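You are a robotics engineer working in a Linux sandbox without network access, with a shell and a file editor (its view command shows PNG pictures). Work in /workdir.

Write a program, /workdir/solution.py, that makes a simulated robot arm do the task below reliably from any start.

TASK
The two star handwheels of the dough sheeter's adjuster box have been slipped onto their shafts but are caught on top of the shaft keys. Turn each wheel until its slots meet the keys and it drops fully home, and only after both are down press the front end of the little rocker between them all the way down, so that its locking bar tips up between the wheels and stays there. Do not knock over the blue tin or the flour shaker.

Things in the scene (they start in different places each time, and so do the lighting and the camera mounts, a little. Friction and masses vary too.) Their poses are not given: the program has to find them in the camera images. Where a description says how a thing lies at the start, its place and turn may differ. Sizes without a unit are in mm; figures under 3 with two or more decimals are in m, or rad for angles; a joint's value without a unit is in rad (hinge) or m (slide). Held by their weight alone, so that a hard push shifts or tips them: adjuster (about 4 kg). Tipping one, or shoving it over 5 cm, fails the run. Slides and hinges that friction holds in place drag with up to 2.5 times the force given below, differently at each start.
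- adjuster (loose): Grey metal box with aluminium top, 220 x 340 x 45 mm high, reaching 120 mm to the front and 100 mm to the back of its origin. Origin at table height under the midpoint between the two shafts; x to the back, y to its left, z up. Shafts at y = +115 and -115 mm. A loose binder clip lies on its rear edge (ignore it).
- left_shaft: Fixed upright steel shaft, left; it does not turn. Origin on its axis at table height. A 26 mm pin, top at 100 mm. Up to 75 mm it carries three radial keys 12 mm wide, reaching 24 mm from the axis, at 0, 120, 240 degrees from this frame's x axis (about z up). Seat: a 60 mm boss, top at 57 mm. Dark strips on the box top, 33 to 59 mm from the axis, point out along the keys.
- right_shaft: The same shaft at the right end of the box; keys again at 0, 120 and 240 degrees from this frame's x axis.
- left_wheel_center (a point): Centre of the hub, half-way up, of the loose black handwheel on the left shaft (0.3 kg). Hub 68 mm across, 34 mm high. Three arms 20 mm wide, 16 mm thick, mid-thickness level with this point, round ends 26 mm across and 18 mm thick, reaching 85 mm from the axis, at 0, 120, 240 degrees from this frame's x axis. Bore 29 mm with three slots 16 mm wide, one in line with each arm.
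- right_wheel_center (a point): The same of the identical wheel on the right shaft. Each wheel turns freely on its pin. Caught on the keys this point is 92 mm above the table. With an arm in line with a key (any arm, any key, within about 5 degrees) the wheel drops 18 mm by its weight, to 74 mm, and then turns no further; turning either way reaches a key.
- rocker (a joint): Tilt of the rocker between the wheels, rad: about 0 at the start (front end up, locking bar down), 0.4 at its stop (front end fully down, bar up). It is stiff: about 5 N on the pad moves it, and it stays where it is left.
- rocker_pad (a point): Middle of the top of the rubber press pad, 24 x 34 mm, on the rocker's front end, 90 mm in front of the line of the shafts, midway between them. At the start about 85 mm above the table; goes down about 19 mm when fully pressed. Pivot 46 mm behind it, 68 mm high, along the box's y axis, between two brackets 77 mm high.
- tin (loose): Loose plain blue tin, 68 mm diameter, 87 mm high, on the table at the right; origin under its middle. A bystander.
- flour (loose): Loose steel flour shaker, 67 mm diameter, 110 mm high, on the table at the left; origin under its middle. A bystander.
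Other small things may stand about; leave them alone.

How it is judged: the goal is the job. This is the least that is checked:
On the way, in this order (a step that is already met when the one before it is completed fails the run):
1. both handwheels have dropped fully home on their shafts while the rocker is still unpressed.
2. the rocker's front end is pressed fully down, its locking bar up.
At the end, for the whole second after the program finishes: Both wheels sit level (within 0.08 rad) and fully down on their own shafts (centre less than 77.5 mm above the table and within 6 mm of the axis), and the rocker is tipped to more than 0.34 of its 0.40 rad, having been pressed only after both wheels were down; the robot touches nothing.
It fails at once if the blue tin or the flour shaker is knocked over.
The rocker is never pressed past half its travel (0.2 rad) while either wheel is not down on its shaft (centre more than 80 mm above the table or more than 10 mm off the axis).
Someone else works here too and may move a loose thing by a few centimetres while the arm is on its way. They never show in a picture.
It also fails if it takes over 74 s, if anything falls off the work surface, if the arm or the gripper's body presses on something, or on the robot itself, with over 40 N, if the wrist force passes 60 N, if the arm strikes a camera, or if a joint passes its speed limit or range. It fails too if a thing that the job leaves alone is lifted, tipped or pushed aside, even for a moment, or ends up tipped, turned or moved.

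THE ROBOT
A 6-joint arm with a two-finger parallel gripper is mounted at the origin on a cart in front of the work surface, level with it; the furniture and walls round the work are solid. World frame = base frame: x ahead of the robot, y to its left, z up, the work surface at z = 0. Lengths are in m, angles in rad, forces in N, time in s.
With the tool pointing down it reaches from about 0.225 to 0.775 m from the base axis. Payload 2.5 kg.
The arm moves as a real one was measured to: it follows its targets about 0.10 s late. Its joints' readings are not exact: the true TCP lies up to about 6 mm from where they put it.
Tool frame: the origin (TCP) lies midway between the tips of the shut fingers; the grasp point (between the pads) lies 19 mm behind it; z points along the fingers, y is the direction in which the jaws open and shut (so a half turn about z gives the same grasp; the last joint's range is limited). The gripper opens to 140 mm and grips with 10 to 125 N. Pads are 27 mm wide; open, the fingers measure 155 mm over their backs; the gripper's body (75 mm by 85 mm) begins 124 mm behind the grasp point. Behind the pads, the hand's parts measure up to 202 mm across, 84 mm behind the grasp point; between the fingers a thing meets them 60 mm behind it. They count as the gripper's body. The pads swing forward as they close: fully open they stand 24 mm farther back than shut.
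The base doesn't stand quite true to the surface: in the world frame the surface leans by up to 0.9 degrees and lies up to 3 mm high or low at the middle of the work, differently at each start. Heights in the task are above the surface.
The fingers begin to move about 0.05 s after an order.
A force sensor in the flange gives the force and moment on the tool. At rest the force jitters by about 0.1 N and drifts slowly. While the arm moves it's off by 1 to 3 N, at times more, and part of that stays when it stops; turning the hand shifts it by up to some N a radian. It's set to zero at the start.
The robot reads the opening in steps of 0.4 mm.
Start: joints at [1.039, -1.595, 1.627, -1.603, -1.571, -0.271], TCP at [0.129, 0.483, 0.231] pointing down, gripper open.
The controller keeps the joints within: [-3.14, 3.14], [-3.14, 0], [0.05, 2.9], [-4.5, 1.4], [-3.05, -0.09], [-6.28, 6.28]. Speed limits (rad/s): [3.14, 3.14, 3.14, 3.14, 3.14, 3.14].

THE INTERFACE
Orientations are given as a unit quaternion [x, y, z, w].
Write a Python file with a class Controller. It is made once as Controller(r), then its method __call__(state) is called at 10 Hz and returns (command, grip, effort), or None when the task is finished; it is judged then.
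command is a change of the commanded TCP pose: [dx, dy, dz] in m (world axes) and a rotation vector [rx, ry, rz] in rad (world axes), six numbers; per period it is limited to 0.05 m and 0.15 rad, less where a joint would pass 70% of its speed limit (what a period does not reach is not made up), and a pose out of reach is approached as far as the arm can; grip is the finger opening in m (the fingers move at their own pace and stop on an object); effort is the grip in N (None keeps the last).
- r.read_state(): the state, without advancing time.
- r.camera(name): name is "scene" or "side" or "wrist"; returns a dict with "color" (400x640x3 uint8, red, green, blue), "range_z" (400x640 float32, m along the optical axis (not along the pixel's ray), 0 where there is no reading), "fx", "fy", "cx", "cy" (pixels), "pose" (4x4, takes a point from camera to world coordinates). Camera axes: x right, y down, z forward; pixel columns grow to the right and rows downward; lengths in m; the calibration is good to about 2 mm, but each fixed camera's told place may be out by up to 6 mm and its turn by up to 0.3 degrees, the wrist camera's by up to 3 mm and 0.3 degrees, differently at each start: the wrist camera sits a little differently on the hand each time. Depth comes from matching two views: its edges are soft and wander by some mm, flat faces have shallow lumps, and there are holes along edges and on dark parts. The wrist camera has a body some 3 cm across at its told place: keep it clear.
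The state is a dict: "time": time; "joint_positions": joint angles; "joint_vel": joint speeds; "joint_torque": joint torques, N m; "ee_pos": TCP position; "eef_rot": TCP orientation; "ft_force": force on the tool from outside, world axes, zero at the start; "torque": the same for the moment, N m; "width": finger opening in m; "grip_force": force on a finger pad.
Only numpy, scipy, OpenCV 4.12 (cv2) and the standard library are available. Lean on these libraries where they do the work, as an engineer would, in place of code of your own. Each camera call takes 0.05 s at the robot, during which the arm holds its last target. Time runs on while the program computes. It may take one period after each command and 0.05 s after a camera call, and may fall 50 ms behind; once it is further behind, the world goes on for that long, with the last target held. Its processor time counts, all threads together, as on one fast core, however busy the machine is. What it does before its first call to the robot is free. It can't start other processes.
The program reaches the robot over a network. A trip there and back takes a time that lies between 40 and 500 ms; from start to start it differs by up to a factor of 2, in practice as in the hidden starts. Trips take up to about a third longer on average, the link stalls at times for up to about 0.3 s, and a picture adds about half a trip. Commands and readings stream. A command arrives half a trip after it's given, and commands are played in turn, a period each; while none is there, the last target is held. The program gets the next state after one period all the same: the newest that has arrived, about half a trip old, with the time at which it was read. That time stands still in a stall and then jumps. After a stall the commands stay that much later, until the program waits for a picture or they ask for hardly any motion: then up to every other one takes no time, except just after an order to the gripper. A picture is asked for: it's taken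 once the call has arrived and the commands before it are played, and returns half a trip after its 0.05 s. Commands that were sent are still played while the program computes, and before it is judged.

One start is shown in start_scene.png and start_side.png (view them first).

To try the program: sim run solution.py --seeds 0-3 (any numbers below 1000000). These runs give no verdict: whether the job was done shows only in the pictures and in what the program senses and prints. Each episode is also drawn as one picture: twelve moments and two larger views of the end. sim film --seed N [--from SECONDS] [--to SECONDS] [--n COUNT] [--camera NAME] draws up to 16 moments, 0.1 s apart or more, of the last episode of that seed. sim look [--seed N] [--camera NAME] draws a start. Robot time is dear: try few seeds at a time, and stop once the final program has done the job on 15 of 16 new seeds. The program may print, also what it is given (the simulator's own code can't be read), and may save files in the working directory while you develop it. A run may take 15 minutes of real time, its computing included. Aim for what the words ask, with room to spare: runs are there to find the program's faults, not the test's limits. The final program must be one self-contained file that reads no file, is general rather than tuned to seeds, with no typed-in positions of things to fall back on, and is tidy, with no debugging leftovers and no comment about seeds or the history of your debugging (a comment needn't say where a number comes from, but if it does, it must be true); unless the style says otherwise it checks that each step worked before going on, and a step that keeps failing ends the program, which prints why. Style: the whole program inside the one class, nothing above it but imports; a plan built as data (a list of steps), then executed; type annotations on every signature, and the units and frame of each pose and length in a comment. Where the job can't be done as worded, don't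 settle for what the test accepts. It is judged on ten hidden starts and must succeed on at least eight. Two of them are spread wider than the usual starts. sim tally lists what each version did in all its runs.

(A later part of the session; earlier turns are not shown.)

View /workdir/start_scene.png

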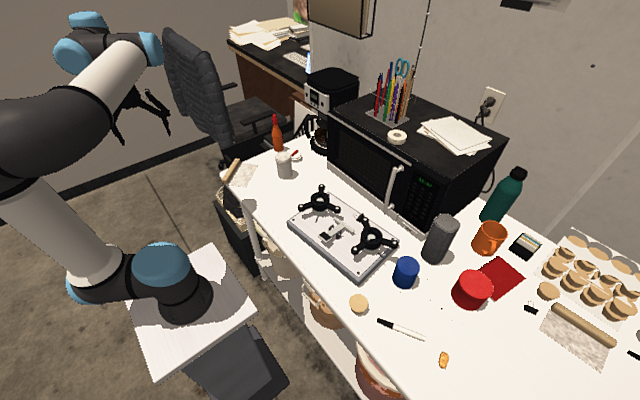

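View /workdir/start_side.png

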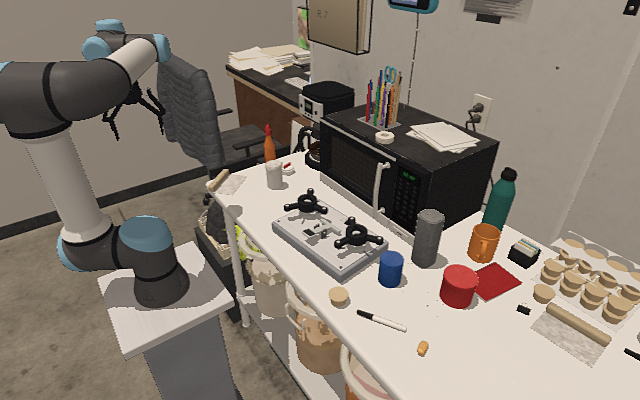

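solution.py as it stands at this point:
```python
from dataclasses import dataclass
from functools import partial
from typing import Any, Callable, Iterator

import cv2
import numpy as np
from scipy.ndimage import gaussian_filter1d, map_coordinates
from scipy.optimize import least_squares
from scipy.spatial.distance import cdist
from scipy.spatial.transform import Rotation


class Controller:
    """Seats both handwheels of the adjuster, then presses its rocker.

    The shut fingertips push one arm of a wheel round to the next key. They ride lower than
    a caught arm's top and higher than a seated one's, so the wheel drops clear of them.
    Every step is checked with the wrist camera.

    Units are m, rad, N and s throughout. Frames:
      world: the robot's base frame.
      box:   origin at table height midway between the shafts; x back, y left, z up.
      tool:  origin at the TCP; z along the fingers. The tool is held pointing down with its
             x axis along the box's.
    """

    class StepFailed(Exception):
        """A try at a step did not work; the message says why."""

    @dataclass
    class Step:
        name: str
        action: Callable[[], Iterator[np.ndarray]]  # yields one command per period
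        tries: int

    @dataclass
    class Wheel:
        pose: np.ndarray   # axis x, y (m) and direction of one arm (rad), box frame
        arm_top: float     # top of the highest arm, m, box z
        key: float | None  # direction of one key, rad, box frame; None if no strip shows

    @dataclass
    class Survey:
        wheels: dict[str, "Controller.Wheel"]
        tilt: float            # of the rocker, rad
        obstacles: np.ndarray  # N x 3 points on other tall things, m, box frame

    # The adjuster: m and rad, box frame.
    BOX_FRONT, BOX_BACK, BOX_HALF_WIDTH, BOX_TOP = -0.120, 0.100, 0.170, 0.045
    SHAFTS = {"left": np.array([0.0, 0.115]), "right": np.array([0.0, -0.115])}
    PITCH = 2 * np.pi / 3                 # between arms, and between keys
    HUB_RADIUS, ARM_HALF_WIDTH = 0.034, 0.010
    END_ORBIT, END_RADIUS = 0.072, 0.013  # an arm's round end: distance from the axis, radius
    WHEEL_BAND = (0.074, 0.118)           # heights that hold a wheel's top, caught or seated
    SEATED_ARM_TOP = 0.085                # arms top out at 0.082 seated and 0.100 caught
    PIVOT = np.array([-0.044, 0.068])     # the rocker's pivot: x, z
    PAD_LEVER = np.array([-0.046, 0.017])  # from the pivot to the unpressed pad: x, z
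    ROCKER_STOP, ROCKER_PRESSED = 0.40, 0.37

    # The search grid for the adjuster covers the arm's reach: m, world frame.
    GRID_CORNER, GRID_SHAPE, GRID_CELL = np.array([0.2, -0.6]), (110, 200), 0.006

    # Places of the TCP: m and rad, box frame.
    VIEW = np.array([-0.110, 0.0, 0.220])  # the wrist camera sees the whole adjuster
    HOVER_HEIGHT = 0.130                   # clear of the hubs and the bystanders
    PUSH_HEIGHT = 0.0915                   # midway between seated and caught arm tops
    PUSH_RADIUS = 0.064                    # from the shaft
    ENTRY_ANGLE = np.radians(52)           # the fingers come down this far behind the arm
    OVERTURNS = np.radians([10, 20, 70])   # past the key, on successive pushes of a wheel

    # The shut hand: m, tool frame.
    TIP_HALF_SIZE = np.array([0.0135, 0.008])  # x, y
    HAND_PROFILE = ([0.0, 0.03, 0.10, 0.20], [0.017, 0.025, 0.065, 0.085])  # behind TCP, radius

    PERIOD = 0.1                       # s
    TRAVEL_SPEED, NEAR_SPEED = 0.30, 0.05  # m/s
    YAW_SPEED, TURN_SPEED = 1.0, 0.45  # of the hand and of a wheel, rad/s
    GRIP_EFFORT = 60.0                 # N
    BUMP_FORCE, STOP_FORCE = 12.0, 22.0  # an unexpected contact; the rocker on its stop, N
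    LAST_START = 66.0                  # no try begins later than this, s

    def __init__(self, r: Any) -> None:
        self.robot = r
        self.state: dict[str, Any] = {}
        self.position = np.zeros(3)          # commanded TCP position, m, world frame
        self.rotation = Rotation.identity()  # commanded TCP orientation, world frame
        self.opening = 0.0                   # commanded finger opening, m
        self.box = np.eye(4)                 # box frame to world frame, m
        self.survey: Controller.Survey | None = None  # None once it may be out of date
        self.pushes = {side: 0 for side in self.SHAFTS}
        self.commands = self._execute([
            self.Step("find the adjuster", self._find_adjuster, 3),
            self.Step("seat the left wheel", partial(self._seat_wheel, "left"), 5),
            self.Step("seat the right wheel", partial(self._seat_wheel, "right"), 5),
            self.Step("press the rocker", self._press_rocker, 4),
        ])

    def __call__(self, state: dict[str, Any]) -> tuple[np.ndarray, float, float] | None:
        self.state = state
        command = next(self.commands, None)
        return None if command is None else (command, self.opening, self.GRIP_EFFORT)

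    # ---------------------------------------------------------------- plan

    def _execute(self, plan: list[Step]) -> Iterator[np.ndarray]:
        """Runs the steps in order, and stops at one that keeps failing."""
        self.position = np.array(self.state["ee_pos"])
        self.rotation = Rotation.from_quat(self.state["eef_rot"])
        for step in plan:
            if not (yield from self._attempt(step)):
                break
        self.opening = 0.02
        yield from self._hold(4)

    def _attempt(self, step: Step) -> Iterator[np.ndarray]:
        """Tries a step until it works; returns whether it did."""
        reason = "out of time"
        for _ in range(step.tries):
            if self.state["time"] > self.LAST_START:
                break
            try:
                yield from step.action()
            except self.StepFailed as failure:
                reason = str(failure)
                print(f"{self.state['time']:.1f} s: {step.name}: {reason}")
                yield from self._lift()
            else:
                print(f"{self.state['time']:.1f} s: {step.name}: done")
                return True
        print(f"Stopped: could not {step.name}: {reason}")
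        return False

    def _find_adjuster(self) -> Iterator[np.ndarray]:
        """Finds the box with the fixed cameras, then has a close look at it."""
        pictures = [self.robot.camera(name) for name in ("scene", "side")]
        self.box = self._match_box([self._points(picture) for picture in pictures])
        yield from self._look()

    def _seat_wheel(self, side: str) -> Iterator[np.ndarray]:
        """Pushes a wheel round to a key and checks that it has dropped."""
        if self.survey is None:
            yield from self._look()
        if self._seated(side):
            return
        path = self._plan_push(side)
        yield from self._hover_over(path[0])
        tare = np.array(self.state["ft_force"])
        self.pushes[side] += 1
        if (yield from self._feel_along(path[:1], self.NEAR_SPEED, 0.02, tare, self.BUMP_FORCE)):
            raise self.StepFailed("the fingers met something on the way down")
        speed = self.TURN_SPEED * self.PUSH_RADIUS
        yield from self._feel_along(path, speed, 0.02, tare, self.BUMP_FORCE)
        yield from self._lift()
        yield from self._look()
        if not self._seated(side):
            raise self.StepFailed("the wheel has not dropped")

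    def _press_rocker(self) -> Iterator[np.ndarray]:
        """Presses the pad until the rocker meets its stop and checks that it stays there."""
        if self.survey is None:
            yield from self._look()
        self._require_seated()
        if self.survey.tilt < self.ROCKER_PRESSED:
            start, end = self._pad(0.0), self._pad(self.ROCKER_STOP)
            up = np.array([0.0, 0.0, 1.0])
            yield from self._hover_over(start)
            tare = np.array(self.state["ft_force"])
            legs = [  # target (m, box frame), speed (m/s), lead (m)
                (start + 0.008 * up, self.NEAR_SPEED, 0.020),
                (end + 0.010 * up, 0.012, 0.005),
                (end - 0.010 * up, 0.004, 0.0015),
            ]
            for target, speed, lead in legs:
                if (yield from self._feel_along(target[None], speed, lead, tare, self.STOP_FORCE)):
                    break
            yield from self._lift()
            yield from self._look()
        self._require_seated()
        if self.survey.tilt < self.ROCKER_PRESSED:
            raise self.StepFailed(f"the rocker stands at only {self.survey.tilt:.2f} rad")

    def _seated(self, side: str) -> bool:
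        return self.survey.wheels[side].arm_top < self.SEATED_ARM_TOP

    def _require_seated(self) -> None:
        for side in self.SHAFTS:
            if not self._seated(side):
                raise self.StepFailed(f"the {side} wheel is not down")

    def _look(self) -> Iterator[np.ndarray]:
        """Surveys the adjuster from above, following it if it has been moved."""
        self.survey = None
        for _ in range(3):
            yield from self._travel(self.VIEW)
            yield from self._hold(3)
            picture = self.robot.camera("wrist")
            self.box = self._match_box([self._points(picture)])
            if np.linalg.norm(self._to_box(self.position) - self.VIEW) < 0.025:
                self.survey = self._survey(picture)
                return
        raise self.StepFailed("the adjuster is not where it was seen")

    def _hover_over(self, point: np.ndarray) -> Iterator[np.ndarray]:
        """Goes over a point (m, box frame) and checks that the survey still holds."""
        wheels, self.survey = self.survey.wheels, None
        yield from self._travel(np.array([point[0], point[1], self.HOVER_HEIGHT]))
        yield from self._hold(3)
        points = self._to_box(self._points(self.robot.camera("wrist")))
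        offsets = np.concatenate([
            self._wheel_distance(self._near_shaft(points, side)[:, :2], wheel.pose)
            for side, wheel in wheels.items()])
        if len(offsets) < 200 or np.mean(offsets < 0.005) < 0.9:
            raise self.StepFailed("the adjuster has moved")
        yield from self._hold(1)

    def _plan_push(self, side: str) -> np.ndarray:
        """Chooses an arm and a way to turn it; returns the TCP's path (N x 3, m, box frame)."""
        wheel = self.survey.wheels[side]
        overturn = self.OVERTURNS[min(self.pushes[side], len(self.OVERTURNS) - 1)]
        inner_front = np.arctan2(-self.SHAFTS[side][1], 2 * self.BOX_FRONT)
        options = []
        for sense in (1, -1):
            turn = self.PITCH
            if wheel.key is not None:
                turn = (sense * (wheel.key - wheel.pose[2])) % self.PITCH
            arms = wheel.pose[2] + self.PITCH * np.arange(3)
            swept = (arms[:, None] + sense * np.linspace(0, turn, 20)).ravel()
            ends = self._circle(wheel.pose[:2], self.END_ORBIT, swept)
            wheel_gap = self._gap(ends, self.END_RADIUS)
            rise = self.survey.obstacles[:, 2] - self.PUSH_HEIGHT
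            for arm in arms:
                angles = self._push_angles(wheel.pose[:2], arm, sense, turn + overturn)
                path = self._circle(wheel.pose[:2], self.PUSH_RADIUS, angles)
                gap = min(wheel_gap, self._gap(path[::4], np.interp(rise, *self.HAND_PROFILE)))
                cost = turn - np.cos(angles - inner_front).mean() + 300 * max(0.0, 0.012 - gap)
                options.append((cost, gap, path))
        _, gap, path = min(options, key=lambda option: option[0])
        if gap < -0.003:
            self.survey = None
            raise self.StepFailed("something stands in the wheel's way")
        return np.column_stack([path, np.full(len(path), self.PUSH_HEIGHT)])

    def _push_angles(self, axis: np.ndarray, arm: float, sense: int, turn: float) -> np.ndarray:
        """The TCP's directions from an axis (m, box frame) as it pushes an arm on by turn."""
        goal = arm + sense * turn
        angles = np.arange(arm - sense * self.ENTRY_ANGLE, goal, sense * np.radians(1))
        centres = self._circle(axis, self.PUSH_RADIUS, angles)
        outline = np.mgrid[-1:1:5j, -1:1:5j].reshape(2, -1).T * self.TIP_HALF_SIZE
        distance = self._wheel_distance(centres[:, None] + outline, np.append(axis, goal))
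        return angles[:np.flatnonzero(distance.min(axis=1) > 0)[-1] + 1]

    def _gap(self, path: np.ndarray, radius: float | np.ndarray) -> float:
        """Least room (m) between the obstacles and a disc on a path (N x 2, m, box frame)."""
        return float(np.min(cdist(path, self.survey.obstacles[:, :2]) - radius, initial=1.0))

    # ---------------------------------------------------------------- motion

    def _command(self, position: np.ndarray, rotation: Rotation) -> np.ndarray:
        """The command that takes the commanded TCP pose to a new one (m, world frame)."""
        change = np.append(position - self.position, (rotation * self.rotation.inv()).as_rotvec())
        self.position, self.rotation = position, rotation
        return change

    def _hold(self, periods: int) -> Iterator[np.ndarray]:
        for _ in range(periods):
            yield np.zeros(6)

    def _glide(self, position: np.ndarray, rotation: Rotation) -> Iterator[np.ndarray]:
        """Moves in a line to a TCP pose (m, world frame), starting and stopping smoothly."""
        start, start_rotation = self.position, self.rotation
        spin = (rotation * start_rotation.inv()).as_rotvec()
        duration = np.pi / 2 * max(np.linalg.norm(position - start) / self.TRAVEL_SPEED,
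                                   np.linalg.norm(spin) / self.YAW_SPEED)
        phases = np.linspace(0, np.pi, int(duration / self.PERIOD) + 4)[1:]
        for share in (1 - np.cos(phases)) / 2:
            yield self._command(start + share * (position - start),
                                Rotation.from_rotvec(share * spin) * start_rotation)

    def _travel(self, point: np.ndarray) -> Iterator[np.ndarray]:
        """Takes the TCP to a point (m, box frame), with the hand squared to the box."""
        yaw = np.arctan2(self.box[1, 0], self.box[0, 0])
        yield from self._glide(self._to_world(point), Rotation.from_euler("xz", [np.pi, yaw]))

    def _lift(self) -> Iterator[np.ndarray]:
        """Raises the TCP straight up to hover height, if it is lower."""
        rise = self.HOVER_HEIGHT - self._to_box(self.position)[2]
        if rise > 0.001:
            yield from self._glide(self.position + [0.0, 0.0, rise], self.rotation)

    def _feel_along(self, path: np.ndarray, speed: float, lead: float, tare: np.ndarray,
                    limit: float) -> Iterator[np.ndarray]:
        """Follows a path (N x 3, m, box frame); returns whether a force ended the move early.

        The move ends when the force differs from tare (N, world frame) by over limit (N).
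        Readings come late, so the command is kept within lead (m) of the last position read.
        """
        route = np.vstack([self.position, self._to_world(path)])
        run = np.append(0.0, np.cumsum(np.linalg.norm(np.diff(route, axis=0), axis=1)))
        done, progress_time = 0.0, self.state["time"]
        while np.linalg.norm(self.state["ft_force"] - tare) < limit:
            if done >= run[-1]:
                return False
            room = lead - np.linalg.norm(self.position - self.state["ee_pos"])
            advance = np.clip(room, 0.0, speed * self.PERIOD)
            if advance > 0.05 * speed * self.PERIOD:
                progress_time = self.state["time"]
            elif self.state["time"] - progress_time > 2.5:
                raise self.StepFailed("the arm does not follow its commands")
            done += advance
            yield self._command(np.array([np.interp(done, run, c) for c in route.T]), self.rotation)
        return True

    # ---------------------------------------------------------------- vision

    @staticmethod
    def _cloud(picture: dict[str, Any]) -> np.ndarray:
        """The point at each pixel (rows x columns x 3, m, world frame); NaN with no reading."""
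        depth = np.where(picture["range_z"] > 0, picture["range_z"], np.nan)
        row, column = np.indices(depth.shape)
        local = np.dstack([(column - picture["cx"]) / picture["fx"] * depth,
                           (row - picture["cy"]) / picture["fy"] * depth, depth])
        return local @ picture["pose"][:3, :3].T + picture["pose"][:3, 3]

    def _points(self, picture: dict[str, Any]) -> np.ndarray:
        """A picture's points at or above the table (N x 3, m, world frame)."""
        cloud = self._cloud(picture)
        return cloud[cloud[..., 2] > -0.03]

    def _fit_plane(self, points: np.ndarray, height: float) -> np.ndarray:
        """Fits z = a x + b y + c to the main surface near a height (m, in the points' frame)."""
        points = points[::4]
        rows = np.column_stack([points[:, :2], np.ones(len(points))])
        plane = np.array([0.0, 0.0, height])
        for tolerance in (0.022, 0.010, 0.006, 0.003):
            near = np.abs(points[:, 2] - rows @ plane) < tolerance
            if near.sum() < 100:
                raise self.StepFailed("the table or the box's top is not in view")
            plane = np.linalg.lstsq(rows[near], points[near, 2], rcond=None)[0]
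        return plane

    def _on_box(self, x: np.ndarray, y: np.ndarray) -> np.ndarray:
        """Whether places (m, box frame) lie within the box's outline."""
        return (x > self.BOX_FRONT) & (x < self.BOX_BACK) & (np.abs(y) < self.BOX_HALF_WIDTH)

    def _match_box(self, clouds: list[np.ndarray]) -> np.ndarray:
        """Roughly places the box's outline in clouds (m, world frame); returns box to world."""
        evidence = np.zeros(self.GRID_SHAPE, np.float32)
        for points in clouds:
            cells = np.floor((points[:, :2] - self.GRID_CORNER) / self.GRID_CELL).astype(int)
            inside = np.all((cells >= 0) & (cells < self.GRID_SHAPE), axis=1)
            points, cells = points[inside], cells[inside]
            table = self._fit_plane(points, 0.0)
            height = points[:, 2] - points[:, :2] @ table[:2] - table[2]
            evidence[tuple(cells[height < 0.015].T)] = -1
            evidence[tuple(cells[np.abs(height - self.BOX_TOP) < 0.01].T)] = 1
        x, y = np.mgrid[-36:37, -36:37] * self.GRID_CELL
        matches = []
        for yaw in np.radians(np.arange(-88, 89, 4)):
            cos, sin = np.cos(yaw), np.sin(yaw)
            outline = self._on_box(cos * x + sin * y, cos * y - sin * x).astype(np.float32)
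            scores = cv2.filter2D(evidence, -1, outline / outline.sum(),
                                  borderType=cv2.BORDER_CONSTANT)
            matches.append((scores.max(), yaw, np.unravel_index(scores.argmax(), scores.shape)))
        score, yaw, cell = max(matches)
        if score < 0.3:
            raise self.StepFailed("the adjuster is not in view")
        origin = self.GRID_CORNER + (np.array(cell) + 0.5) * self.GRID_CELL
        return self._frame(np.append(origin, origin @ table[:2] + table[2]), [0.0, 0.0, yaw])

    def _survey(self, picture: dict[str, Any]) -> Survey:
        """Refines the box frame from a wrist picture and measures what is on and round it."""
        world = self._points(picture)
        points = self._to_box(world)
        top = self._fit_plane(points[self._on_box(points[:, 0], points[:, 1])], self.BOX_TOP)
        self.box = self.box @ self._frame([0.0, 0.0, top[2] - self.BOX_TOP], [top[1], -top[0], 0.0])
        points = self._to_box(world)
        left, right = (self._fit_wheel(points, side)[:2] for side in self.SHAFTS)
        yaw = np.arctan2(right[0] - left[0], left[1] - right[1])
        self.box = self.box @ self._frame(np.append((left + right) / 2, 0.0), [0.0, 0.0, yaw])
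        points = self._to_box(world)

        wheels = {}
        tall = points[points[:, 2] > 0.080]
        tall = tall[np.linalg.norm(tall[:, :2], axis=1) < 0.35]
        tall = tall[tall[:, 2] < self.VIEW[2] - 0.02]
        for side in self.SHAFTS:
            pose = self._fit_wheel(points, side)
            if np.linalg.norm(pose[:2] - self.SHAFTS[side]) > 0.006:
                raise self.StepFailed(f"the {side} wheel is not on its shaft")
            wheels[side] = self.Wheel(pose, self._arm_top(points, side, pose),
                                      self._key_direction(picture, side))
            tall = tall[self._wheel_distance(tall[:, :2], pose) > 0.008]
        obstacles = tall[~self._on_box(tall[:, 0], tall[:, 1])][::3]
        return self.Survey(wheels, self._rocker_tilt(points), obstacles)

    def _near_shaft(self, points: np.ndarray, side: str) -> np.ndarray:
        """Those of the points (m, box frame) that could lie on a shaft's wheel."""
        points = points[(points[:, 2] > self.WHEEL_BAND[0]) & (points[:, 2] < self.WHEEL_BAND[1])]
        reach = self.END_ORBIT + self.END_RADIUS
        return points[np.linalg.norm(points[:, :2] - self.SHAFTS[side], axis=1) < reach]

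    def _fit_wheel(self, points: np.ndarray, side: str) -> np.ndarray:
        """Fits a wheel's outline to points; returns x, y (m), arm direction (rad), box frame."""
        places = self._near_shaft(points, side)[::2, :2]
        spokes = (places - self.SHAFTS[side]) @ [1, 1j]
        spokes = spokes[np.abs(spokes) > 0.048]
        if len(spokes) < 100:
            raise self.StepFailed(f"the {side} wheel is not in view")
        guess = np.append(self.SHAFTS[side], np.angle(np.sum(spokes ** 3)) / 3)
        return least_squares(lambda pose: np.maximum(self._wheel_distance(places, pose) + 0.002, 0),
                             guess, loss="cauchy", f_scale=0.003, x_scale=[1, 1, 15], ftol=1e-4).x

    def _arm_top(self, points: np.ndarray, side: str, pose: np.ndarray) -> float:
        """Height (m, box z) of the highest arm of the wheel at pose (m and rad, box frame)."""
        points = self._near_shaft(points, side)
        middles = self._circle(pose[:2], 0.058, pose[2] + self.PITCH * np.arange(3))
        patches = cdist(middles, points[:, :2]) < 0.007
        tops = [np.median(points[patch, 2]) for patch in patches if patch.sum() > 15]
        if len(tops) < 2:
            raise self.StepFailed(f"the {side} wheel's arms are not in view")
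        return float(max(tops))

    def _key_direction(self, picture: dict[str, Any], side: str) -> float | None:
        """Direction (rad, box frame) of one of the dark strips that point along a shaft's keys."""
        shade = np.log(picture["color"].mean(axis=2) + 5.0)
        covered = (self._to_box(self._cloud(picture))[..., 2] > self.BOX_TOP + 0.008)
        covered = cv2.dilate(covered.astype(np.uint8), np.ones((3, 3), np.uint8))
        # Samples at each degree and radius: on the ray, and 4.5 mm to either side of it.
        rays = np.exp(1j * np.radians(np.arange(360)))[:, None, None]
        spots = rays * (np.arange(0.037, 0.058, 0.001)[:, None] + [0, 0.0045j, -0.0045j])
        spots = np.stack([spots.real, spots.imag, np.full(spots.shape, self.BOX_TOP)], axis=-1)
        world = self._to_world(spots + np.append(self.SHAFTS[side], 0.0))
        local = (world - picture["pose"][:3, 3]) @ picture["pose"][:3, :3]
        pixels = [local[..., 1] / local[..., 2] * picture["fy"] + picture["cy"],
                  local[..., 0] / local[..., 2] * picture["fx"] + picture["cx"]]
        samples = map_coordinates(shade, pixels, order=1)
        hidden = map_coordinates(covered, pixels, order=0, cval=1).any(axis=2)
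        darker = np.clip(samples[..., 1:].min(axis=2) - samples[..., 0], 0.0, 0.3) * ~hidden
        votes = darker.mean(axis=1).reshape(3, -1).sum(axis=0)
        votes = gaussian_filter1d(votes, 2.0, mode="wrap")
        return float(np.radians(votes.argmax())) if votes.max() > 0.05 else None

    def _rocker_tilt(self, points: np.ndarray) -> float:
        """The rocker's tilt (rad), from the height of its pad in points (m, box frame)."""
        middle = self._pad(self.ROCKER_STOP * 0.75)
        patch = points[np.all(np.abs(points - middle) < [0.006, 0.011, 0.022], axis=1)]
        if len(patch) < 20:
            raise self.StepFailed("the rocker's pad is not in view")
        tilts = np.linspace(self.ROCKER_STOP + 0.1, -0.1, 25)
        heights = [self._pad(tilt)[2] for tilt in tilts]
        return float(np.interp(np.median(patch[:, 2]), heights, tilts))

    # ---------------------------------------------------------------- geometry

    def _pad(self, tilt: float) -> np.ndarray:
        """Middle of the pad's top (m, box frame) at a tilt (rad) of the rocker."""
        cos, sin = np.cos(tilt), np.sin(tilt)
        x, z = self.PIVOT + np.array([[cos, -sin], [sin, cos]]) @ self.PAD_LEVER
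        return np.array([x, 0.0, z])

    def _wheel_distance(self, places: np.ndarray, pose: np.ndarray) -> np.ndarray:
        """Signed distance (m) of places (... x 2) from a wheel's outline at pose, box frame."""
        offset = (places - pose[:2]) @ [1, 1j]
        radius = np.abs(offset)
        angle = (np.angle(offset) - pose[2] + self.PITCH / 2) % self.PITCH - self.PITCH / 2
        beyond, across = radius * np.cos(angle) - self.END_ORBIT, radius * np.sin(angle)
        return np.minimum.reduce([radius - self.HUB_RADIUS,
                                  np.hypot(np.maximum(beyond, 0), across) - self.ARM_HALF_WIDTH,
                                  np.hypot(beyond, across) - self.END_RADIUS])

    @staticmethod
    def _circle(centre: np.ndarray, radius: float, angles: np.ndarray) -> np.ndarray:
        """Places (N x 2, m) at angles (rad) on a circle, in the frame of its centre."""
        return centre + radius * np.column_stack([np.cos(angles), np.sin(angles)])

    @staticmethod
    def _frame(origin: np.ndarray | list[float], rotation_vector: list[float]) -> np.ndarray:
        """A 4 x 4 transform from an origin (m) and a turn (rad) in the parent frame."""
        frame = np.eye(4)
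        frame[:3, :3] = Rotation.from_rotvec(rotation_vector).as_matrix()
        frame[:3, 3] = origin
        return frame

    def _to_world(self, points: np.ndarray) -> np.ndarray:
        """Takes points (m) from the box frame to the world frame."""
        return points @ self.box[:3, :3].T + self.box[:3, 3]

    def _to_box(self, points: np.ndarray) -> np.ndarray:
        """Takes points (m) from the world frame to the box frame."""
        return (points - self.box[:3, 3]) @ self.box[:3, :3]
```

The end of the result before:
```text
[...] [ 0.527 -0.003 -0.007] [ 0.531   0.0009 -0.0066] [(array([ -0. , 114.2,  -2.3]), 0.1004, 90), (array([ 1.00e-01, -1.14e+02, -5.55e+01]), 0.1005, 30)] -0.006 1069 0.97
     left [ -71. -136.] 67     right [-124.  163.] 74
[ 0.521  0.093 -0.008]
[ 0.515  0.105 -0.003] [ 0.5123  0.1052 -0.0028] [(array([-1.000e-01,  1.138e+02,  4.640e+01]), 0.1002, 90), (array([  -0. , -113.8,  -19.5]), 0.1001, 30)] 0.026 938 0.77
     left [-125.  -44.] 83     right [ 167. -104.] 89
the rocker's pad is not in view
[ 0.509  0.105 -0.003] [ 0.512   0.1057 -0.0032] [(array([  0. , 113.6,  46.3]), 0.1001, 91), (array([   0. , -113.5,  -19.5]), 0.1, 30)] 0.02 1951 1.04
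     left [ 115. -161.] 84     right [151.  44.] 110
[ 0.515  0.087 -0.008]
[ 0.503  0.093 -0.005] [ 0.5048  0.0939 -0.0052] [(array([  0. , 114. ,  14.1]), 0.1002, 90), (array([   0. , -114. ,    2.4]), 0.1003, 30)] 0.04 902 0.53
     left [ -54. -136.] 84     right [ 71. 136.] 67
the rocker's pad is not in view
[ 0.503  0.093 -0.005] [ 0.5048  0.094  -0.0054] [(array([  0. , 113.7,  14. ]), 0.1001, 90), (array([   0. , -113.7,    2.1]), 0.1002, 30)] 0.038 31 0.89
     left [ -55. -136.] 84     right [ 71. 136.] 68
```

```bash
cd /workdir; python3 - <<'E'
s=open('solution.py').read()
s=s.replace('''            yield from self._hold(3)
            picture = self.robot.camera("wrist")
''','''            picture = yield from self._wrist_picture()
''')
s=s.replace('''        yield from self._hold(3)
        points = self._to_box(self._points(self.robot.camera("wrist")))
''','''        points = self._to_box(self._points((yield from self._wrist_picture())))
''')
s=s.replace('''        tall = tall[tall[:, 2] < self.VIEW[2] - 0.02]
''','')
s=s.replace('''    @staticmethod
    def _cloud(''','''    def _wrist_picture(self) -> Iterator[np.ndarray]:
        """Lets the arm settle; returns a wrist picture with no depth on or beside the hand."""
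        yield from self._hold(3)
        picture = self.robot.camera("wrist")
        hand = self._cloud(picture)[..., 2] > self.position[2] - 0.008
        hand = cv2.dilate(hand.astype(np.uint8), np.ones((11, 11), np.uint8))
        return {**picture, "range_z": np.where(hand, 0.0, picture["range_z"])}

    @staticmethod
    def _cloud(''')
s=s.replace("np.array([-0.110, 0.0, 0.220])","np.array([-0.118, 0.0, 0.225])").replace("self.VIEW) < 0.025","self.VIEW) < 0.02")
open('solution.py','w').write(s)
E
cat > tail.py <<'E'

import pickle, os, time
_Base=Controller
class _Rec:
    def __init__(s,r,o): s.r=r; s.o=o
    def camera(s,n):
        c=s.r.camera(n); s.o.pics.append(dict(c,name=n,t=s.o.state['time'],cmd=s.o.position.copy(),box=s.o.box.copy())); return c
class Controller(_Base):
    def __init__(s,r):
        s.pics=[]; s.log=[]; super().__init__(_Rec(r,s))
    def __call__(s,st):
        out=super().__call__(st)
        s.log.append(np.r_[st['time'],s._to_box(s.position),s._to_box(st['ee_pos']),st['ft_force'],st['width']])
        if out is None:
            n='data/r_%d_%d.pkl'%(time.time()%100000,os.getpid()); print(n)
            pickle.dump(dict(pics=s.pics,log=np.array(s.log)),open(n,'wb'))
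        return out
    def _survey(s,p):
        v=super()._survey(p)
        print('  survey %.1f'%s.state['time'],np.round(s.box[:3,3]*1e3,1),'yaw %.1f'%np.degrees(np.arctan2(s.box[1,0],s.box[0,0])),[('%.0f'%(np.degrees(w.pose[2])%120),'%.1f'%(w.arm_top*1e3),w.key and round(np.degrees(w.key))) for w in v.wheels.values()],'tilt %.3f'%v.tilt,len(v.obstacles))
        return v
    def _plan_push(s,side):
        p=super()._plan_push(side); print('  push',side,np.round(np.degrees(np.angle((p[[0,-1],:2]-s.SHAFTS[side])@[1,1j]))),len(p),'gap %.3f'%s._gap(p[:,:2],0.017)); return p
E
cat > dev.sh <<'E'
cat solution.py tail.py > dev.py; sim run dev.py --seeds $1
E
sh dev.sh 1-2
```

```text
seed 1: ran (31.77 s, 0.67 s of it while the program computed)
  peaks (forces smoothed over 0.04 s; joint_speed as a share of its limit): {'wrist_N': 33.91, 'joint_speed': 0.24}
  printed:
      survey 3.4 [511.6 105.5  -3. ] yaw 0.4 [('47', '100.0', 91), ('100', '100.1', 29)] tilt 0.024 1201
    3.4 s: find the adjuster: done
      push left [ 115. -161.] 84 gap 0.007
      survey 11.6 [511.7 105.6  -3.1] yaw 0.4 [('93', '82.2', None), ('100', '100.2', 30)] tilt 0.022 1119
    11.6 s: seat the left wheel: done
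      push right [151.  44.] 110 gap 0.081
      survey 20.7 [511.7 105.5  -3.1] yaw 0.5 [('93', '82.2', None), ('25', '82.1', None)] tilt 0.021 1115
    20.7 s: seat the right wheel: done
      survey 29.6 [511.8 105.4  -3.1] yaw 0.5 [('93', '82.3', None), ('25', '82.0', None)] tilt 0.391 1121
    29.6 s: press the rocker: done
    data/r_20204_1167.pkl
seed 2: ran (32.91 s, 0.62 s of it while the program computed)
  peaks (forces smoothed over 0.04 s; joint_speed as a share of its limit): {'wrist_N': 34.57, 'joint_speed': 0.25}
  printed:
      survey 4.0 [530.9   1.   -7. ] yaw -10.6 [('117', '100.4', 91), ('65', '100.3', 30)] tilt -0.001 1438
    4.0 s: find the adjuster: done
      push left [-174.  -43.] 133 gap 0.081
      survey 14.2 [530.8   1.1  -7. ] yaw -10.7 [('95', '82.4', None), ('65', '100.3', 30)] tilt -0.003 1414
    14.2 s: seat the left wheel: done
      push right [-124.  163.] 74 gap 0.073
      survey 22.0 [530.9   1.1  -7. ] yaw -10.6 [('95', '82.5', None), ('25', '82.2', None)] tilt -0.007 1395
    22.0 s: seat the right wheel: done
      survey 30.5 [530.8   0.9  -7. ] yaw -10.6 [('95', '82.4', None), ('25', '82.4', None)] tilt 0.378 1407
    30.5 s: press the rocker: done
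    data/r_20201_1169.pkl
seed 1 drawn, picture: /workdir/pics/film_7_1.png
seed 2 drawn, picture: /workdir/pics/film_7_2.png
2 run
```

View /workdir/pics/film_7_1.png

```bash
cd /workdir; cat > lg.py <<'E'
import pickle,sys,numpy as np
np.set_printoptions(suppress=True,linewidth=150,precision=1)
L=pickle.load(open(sys.argv[1],'rb'))['log']
for r in L:
    if float(sys.argv[2])<r[0]<float(sys.argv[3]): print('%.2f'%r[0],r[1:4]*1e3,r[4:7]*1e3,r[7:10],'%.1f'%(r[10]*1e3))
E
python3 lg.py data/r_20204_1167.pkl 22.5 29; python3 lg.py data/r_20201_1169.pkl 24 29.5;  python3 lg.py data/r_20204_1167.pkl 5.5 10
```

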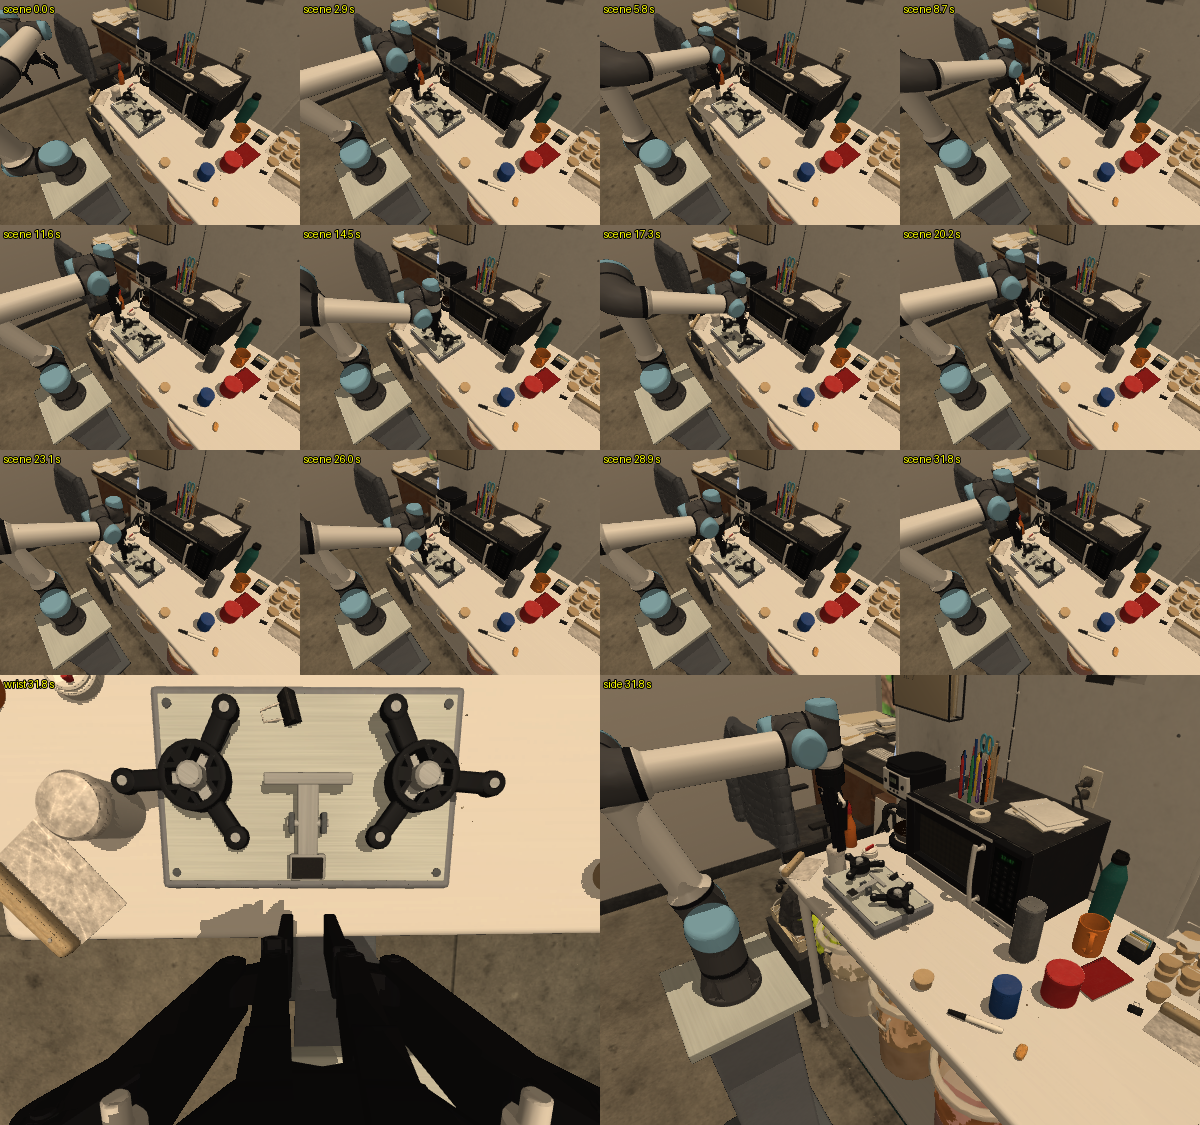

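```text
22.54 [-90.  -0. 120.] [-90.  -0. 130.] [-6.9  0.4  1. ] -0.0
22.64 [-90.  -0. 115.] [-89.9  -0.  127.5] [-7.3 -0.3  1. ] -0.0
22.73 [-90.   0. 110.] [-89.9   0.  123.5] [-6.7 -0.5  0.5] -0.0
22.83 [-90.   0. 105.] [-90.   -0.  118.9] [-6.6  0.3  0.8] -0.0
22.93 [-90.   0. 100.] [-90.  -0. 114.] [-6.4  0.6  0.9] -0.0
23.04 [-90.   0.  95.] [-90.   -0.  108.6] [-7.   0.3  0.3] -0.0
23.13 [-90.   0.  93.] [-90.   -0.  104.3] [-7.1  0.  -0. ] -0.0
23.24 [-90.   0.  93.] [-90.  -0.  99.] [-6.7  0.   0.6] -0.0
23.34 [-90.2   0.   91.8] [-90.  -0.  95.] [-7.4  0.1  0.3] -0.0
23.44 [-90.4   0.   90.6] [-90.1   0.   93.2] [-6.7  0.1 -0. ] -0.0
23.54 [-90.6   0.   89.5] [-90.1  -0.   92.7] [-6.7  0.5  0.6] -0.0
23.64 [-90.8  -0.   88.3] [-90.2  -0.   91.6] [-7.   0.2  0.5] -0.0
23.73 [-91.    0.   87.1] [-90.4  -0.   90.5] [-6.9  0.2  0.2] -0.0
23.84 [-91.2   0.   85.9] [-90.7  -0.   89.2] [-6.6 -0.2  0.5] -0.0
23.94 [-91.4  -0.   84.7] [-90.9  -0.   88. ] [-6.2  0.3  0.3] -0.0
24.04 [-91.6   0.   83.5] [-91.1  -0.   86.9] [-6.6  0.4  0.3] -0.0
24.14 [-91.8  -0.   82.4] [-91.3  -0.   85.7] [-7.   0.5  0.4] -0.0
24.24 [-92.   -0.   81.2] [-91.5  -0.   84.5] [-6.8  0.1  0.7] -0.0
24.34 [-92.3   0.   80. ] [-91.5  -0.   83.5] [-8.  0.  8.] -0.0
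24.44 [-92.5  -0.   78.8] [-91.6  -0.   82.6] [-10.1   0.4  10.2] -0.0
24.54 [-92.7  -0.   77.6] [-91.9  -0.   81.4] [-10.5   0.1  10. ] -0.0
24.64 [-92.9   0.   76.4] [-92.2  -0.   80.1] [-11.1   0.3  10. ] 0.0
24.74 [-93.   -0.   75.7] [-92.5   0.   78.9] [-11.4   0.4  10.3] 0.0
24.84 [-93.   -0.   75.7] [-92.8  -0.   77.7] [-12.3   0.1  10.5] 0.0
24.94 [-93.   -0.   75.3] [-93.    0.   76.7] [-12.    0.3  10. ] 0.0
25.02 [-93.    0.   74.9] [-93.1   0.   76.1] [-11.8   0.2  10.1] 0.0
25.14 [-93.   -0.   74.5] [-93.1  -0.   75.9] [-12.2   0.1  10.4] 0.0
25.24 [-93.    0.   74.1] [-93.2   0.   75.5] [-12.8   0.2  10.4] 0.0
25.34 [-93.   -0.   73.7] [-93.2   0.   75.1] [-13.4   0.3  10.4] 0.0
25.44 [-93.   -0.   73.3] [-93.3   0.   74.6] [-14.    0.1  10.6] 0.0
25.53 [-93.    0.   72.9] [-93.4   0.   74.3] [-14.1   0.1  10.2] 0.0
25.64 [-93.   -0.   72.5] [-93.4   0.   73.8] [-14.9  -0.1  10.7] 0.0
25.74 [-93.   -0.   72.1] [-93.5   0.   73.4] [-15.8  -0.1  11.7] 0.0
25.84 [-93.    0.   71.7] [-93.5   0.   73. ] [-16.7   0.2  12.8] 0.0
25.94 [-93.   -0.   71.3] [-93.5   0.   72.6] [-17.4   0.2  13.8] 0.0
26.04 [-93.    0.   70.9] [-93.6   0.   72.2] [-17.6  -0.2  14. ] 0.0
26.14 [-93.    0.   70.5] [-93.6   0.   71.8] [-18.1  -0.4  13.7] 0.0
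26.24 [-93.   -0.   70.1] [-93.6   0.   71.4] [-18.   -0.   13.8] 0.0
26.34 [-93.    0.   69.7] [-93.6   0.   71. ] [-18.2   0.1  14. ] 0.0
26.44 [-93.   -0.   69.3] [-93.6   0.   70.6] [-18.6  -0.2  13.9] 0.0
26.53 [-93.   -0.   68.9] [-93.7   0.   70.2] [-19.   -0.5  13.7] 0.0
26.62 [-93.    0.   68.6] [-93.7   0.   69.8] [-19.   -0.1  13.8] 0.0
26.73 [-93.    0.   68.2] [-93.7   0.   69.4] [-19.1  -0.3  14. ] 0.0
26.80 [-93.   -0.   67.9] [-93.7   0.   69.1] [-19.3  -0.5  14.1] 0.0
26.94 [-93.    0.   67.5] [-93.7   0.   68.5] [-19.3  -0.1  13.6] 0.0
27.03 [-93.   -0.   67.1] [-93.8   0.   68.3] [-19.2   0.   13.6] 0.0
27.12 [-93.   -0.   66.8] [-93.8   0.   68. ] [-19.3  -0.5  13.5] 0.0
27.24 [-93.   -0.   66.4] [-93.8   0.   67.6] [-19.2  -0.1  13.5] 0.0
27.34 [-93.   0.  66.] [-93.8   0.   67.2] [-19.   -0.1  13.2] 0.0
27.43 [-93.    0.   65.7] [-93.8   0.   66.9] [-19.3  -0.1  13.1] 0.0
27.53 [-93.    0.   65.4] [-93.8   0.   66.6] [-19.3  -0.   13. ] 0.0
27.64 [-93.  -0.  65.] [-93.8   0.   66.2] [-19.   -0.1  12.7] 0.0
27.74 [-93.   -0.   64.7] [-93.8   0.   65.8] [-19.3  -0.2  13.3] 0.0
27.84 [-93.    0.   64.3] [-93.8   0.   65.5] [-20.6   0.   16.5] 0.0
27.94 [-93.1   0.   68.7] [-93.7   0.   65.4] [-23.    0.2  21.7] 0.0
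28.02 [-93.3   0.1  80.7] [-93.7   0.   65.2] [-25.    0.2  25.7] 0.0
28.12 [-93.7   0.2  97.2] [-93.7   0.   65.1] [-25.8  -0.   27.8] 0.0
28.24 [-94.1   0.3 113.6] [-93.4   0.1  68. ] [-6.4  0.1 -1.2] 0.0
28.34 [-94.3   0.3 125.6] [-93.5   0.1  77.4] [-6.  -0.  -1.3] 0.0
28.44 [-94.4   0.3 130. ] [-93.6   0.1  92.2] [-6.8 -0.1 -1. ] 0.0
28.54 [-95.3   0.3 133.6] [-93.8   0.2 108.3] [-6.1 -1.1  0.8] 0.0
28.64 [-97.9   0.3 143.9] [-93.9   0.3 121.5] [-6.9 -1.   0.9] 0.0
28.74 [-101.7    0.2  159.3] [-94.2   0.3 128.4] [-6.8  0.3  0.1] 0.0
28.84 [-106.2    0.2  177.5] [-95.2   0.3 132.7] [-6.5  0.3 -1.2] 0.0
28.94 [-110.7    0.1  195.7] [-97.4   0.3 141.1] [-6.7  0.2 -0.7] 0.0
24.11 [-90.  -0. 110.] [-89.9  -0.  126. ] [-2.2 -0.8  0.8] -0.0
24.20 [-90.  -0. 105.] [-90.   -0.  121.5] [-2.5 -1.5  1. ] -0.0
24.31 [-90.   0. 100.] [-90.   -0.  116.1] [-2.8 -1.5  0. ] -0.0
24.41 [-90.   0.  95.] [-90.    0.  111.3] [-2.9 -1.4  0.3] -0.0
24.50 [-90.   0.  93.] [-90.   -0.  107.3] [-2.6 -1.6  0.7] -0.0
24.60 [-90.   0.  93.] [-90.    0.  102.4] [-2.5 -1.1  0.6] -0.0
24.70 [-90.1   0.   92.4] [-90.    0.   97.4] [-2.8 -1.7 -0.6] -0.0
24.80 [-90.3  -0.   91.2] [-90.1   0.   94.1] [-2.7 -1.  -0.2] -0.0
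24.88 [-90.5  -0.   90. ] [-90.1   0.   93.2] [-2.4 -1.3  0.7] -0.0
25.00 [-90.7  -0.   88.9] [-90.1   0.   92.7] [-2.5 -0.9  0.7] -0.0
25.06 [-90.9  -0.   87.7] [-90.1   0.   92.2] [-2.7 -1.2  0.4] -0.0
25.21 [-91.1   0.   86.5] [-90.4   0.   90.5] [-2.5 -1.1  0.2] -0.0
25.30 [-91.3   0.   85.3] [-90.6   0.   89.4] [-2.6 -0.9 -0.2] -0.0
25.40 [-91.5  -0.   84.1] [-90.8  -0.   88.3] [-2.9 -1.   4.1] -0.0
25.51 [-91.7  -0.   83. ] [-90.9  -0.   87.2] [-5.2 -0.7  6.8] -0.0
25.60 [-91.9   0.   81.8] [-91.2   0.   86.1] [-5.6 -1.   6.8] -0.0
25.70 [-92.1  -0.   80.6] [-91.5   0.   84.9] [-6.5 -0.6  6.8] -0.0
25.78 [-92.4  -0.   79.4] [-91.7   0.   83.9] [-6.4 -0.2  6.6] -0.0
25.89 [-92.6  -0.   78.2] [-92.    0.   82.5] [-6.8 -0.3  6.5] -0.0
25.99 [-92.8  -0.   77. ] [-92.3   0.   81.3] [-7.1 -0.5  6.4] 0.0
26.08 [-93.   -0.   75.9] [-92.5   0.   80.2] [-7.6 -0.6  6.8] 0.0
26.20 [-93.   -0.   75.7] [-92.8   0.   78.8] [-7.9 -0.5  6.4] 0.0
26.29 [-93.   -0.   75.7] [-93.    0.   77.7] [-8.4 -0.3  6.6] 0.0
26.37 [-93.   -0.   75.4] [-93.1   0.   76.9] [-8.8 -0.2  7.9] 0.0
26.37 [-93.   -0.   75.4] [-93.1   0.   76.9] [-8.8 -0.2  7.9] 0.0
26.59 [-93.  -0.  75.] [-93.2   0.   75.9] [-8.5 -0.4  8.3] -0.0
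26.70 [-93.   -0.   74.6] [-93.2   0.   75.8] [-8.9 -0.4  8.1] -0.0
26.81 [-93.   -0.   74.2] [-93.2   0.   75.6] [-9.1 -0.5  8.6] -0.0
26.90 [-93.  -0.  74.] [-93.2   0.   75.4] [-9.1 -0.4  8.5] -0.0
27.01 [-93.   -0.   73.6] [-93.3   0.   75. ] [-9.3 -0.   8.4] -0.0
27.11 [-93.   -0.   73.2] [-93.3   0.   74.6] [-9.5 -0.3  8.3] -0.0
27.21 [-93.    0.   72.8] [-93.3   0.   74.3] [-9.3 -0.2  8.3] -0.0
27.31 [-93.   -0.   72.5] [-93.4   0.   73.9] [-9.7  0.1  8.6] -0.0
27.40 [-93.   -0.   72.1] [-93.4   0.   73.6] [-10.    0.    8.6] -0.0
27.48 [-93.   -0.   71.8] [-93.4   0.   73.2] [-9.9 -0.2  8.5] -0.0
27.61 [-93.   -0.   71.4] [-93.4   0.   72.8] [-10.1  -0.2   8.3] -0.0
27.70 [-93.   -0.   71.1] [-93.4   0.   72.5] [-10.    0.    8.5] -0.0
27.80 [-93.    0.   70.7] [-93.4   0.   72.1] [-9.8  0.1  8.3] -0.0
27.91 [-93.   -0.   70.3] [-93.5   0.   71.7] [-10.2   0.2   8.7] -0.0
27.98 [-93.   -0.   70.1] [-93.5   0.   71.5] [-9.9  0.3  8.3] -0.0
28.10 [-93.   -0.   69.7] [-93.5   0.   71. ] [-10.    0.3   8.2] -0.0
28.19 [-93.   -0.   69.3] [-93.5   0.   70.7] [-9.9  0.3  8.1] -0.0
28.28 [-93.  -0.  69.] [-93.5   0.   70.3] [-10.3   0.1   7.9] -0.0
28.36 [-93.   -0.   68.7] [-93.5   0.   70.1] [-10.2   0.3   8. ] -0.0
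28.50 [-93.   -0.   68.3] [-93.5   0.   69.6] [-9.9  0.2  8. ] -0.0
28.61 [-93.    0.   67.9] [-93.5   0.   69.3] [-12.5   0.8  13.8] -0.0
28.71 [-93.   -0.   67.8] [-93.4   0.   69.2] [-14.1   0.7  17.5] 0.0
28.79 [-93.    0.1  71.9] [-93.4   0.   69.1] [-15.7   1.4  21.1] 0.0
28.88 [-93.1   0.2  83.3] [-93.3   0.   68.9] [-18.1   1.9  25.9] 0.0
29.00 [-93.2   0.4  98.9] [-93.3   0.   68.7] [-20.4   2.2  30.6] 0.0
29.10 [-93.3   0.6 114.4] [-93.5   0.1  69.5] [-9.1 -0.5  4.6] -0.0
29.20 [-93.4   0.8 125.8] [-93.3   0.1  75. ] [-3.  -1.7 -0.5] -0.0
29.30 [-93.5   0.9 130. ] [-93.2   0.3  86.8] [-2.4 -1.8 -1.5] -0.0
29.41 [-94.4   0.8 133.6] [-93.1   0.5 103.2] [-2.6 -1.4 -0.6] -0.0
5.71 [-26.7 171.9 125. ] [-26.7 171.9 130. ] [-7.1 -0.3  0.3] 0.0
5.82 [-26.7 171.9 120. ] [-26.7 171.9 130. ] [-7.2 -0.2  0.3] 0.0
5.92 [-26.7 171.9 115. ] [-26.6 171.9 127.9] [-7.4  0.2  0.5] 0.0
6.02 [-26.7 171.9 110. ] [-26.7 171.9 123.2] [-6.8  0.6  0.1] 0.0
6.12 [-26.7 171.9 105. ] [-26.7 171.9 118.9] [-6.9  0.5  0.5] 0.0
6.22 [-26.7 171.9 100. ] [-26.7 171.9 114. ] [-7.1  0.7  1. ] 0.0
6.32 [-26.7 171.9  95. ] [-26.7 171.9 109. ] [-7.2  0.3  0. ] 0.0
6.42 [-26.7 171.9  91.5] [-26.7 171.9 104. ] [-6.8  0.5  0.7] 0.0
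6.50 [-29.3 170.6  91.5] [-26.7 171.9  99.9] [-6.5 -0.2  0.2] 0.0
6.62 [-31.8 169.3  91.5] [-26.7 171.9  94.5] [-6.9  0.3  0.1] 0.0
6.72 [-34.3 167.8  91.5] [-27.6 171.4  91.8] [-6.9 -0.1  0.2] 0.0
6.81 [-36.7 166.2  91.5] [-29.7 170.4  91.5] [-6.3  0.7 -0.2] 0.0
6.92 [-39.  164.5  91.5] [-32.3 169.   91.5] [-6.9  0.7 -0.2] 0.0
7.02 [-41.3 162.7  91.5] [-34.8 167.4  91.5] [-6.2  0.2  0.1] 0.0
7.12 [-43.4 160.8  91.5] [-37.1 165.8  91.5] [-7.1  0.9  0.3] 0.0
7.22 [-45.5 158.8  91.5] [-39.4 164.1  91.5] [-6.5  0.7 -0.1] 0.0
7.32 [-47.5 156.7  91.5] [-41.7 162.3  91.5] [-6.8  0.1  0.3] 0.0
7.42 [-49.3 154.5  91.5] [-43.8 160.4  91.5] [-6.8  0.3 -0.1] 0.0
7.51 [-51.1 152.2  91.5] [-45.7 158.5  91.5] [-6.8  0.2  0.4] 0.0
7.62 [-52.8 149.9  91.5] [-47.8 156.3  91.5] [-6.9  0.7 -0.5] 0.0
7.72 [-54.4 147.5  91.5] [-49.7 154.   91.5] [-6.4  0.5  0.4] 0.0
7.82 [-55.8 145.   91.5] [-51.4 151.8  91.5] [-6.9  0.6  0.8] 0.0
7.92 [-57.2 142.5  91.5] [-53.1 149.4  91.5] [-7.1  0.2  0.1] 0.0
8.01 [-58.4 139.9  91.5] [-54.5 147.2  91.5] [-6.7  0.7  0.3] 0.0
8.12 [-59.5 137.2  91.5] [-56.1 144.5  91.5] [-6.6  0.8  0.3] -0.0
8.22 [-60.5 134.5  91.5] [-57.4 142.   91.5] [-6.4  1.2 -0.7] -0.0
8.32 [-61.4 131.8  91.5] [-58.6 139.4  91.5] [-6.9  0.4 -0.1] -0.0
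8.42 [-62.2 129.   91.5] [-59.7 136.7  91.5] [-6.6  0.9  0.3] -0.0
8.51 [-62.8 126.2  91.5] [-60.6 134.2  91.5] [-6.6  0.6  0.1] -0.0
8.62 [-63.3 123.3  91.5] [-61.5 131.2  91.5] [-6.7  1.1 -0.3] -0.0
8.72 [-63.7 120.5  91.5] [-62.3 128.4  91.5] [-6.8  0.8 -0.2] -0.0
8.81 [-63.9 117.6  91.5] [-62.8 125.9  91.5] [-6.5  0.8  0.2] -0.0
8.91 [-64.  114.7  91.5] [-63.3 123.   91.5] [-7.2  0.5 -0.3] -0.0
9.02 [-64.  111.9  91.5] [-63.7 119.9  91.5] [-6.7  0.4 -0.5] -0.0
9.11 [-63.8 109.   91.5] [-63.9 117.3  91.5] [-6.8  0.2  0.1] -0.0
9.22 [-63.6 106.1  91.5] [-63.9 114.2  91.5] [-6.5  0.9  0.4] -0.0
9.32 [-63.1 103.3  91.5] [-63.9 111.3  91.5] [-6.8  1.2 -0.1] -0.0
9.42 [-62.6 100.4  91.5] [-63.8 108.4  91.5] [-6.9  1.  -0.3] -0.0
9.52 [-61.9  97.6  91.5] [-63.5 105.6  91.5] [-7.  1.  0.] -0.0
9.62 [-61.2  94.9  91.5] [-63.  102.7  91.5] [-7.1  0.9  0.3] -0.0
9.71 [-61.   94.3  91.5] [-62.5 100.1  91.5] [-6.8  1.   0.3] -0.0
9.82 [-61.1  94.4  95.2] [-61.8  97.1  91.5] [-6.9  0.6  0.3] -0.0
9.92 [-61.3  94.4 104.8] [-61.2  95.   91.5] [-7.3  0.4 -0.3] -0.0
```

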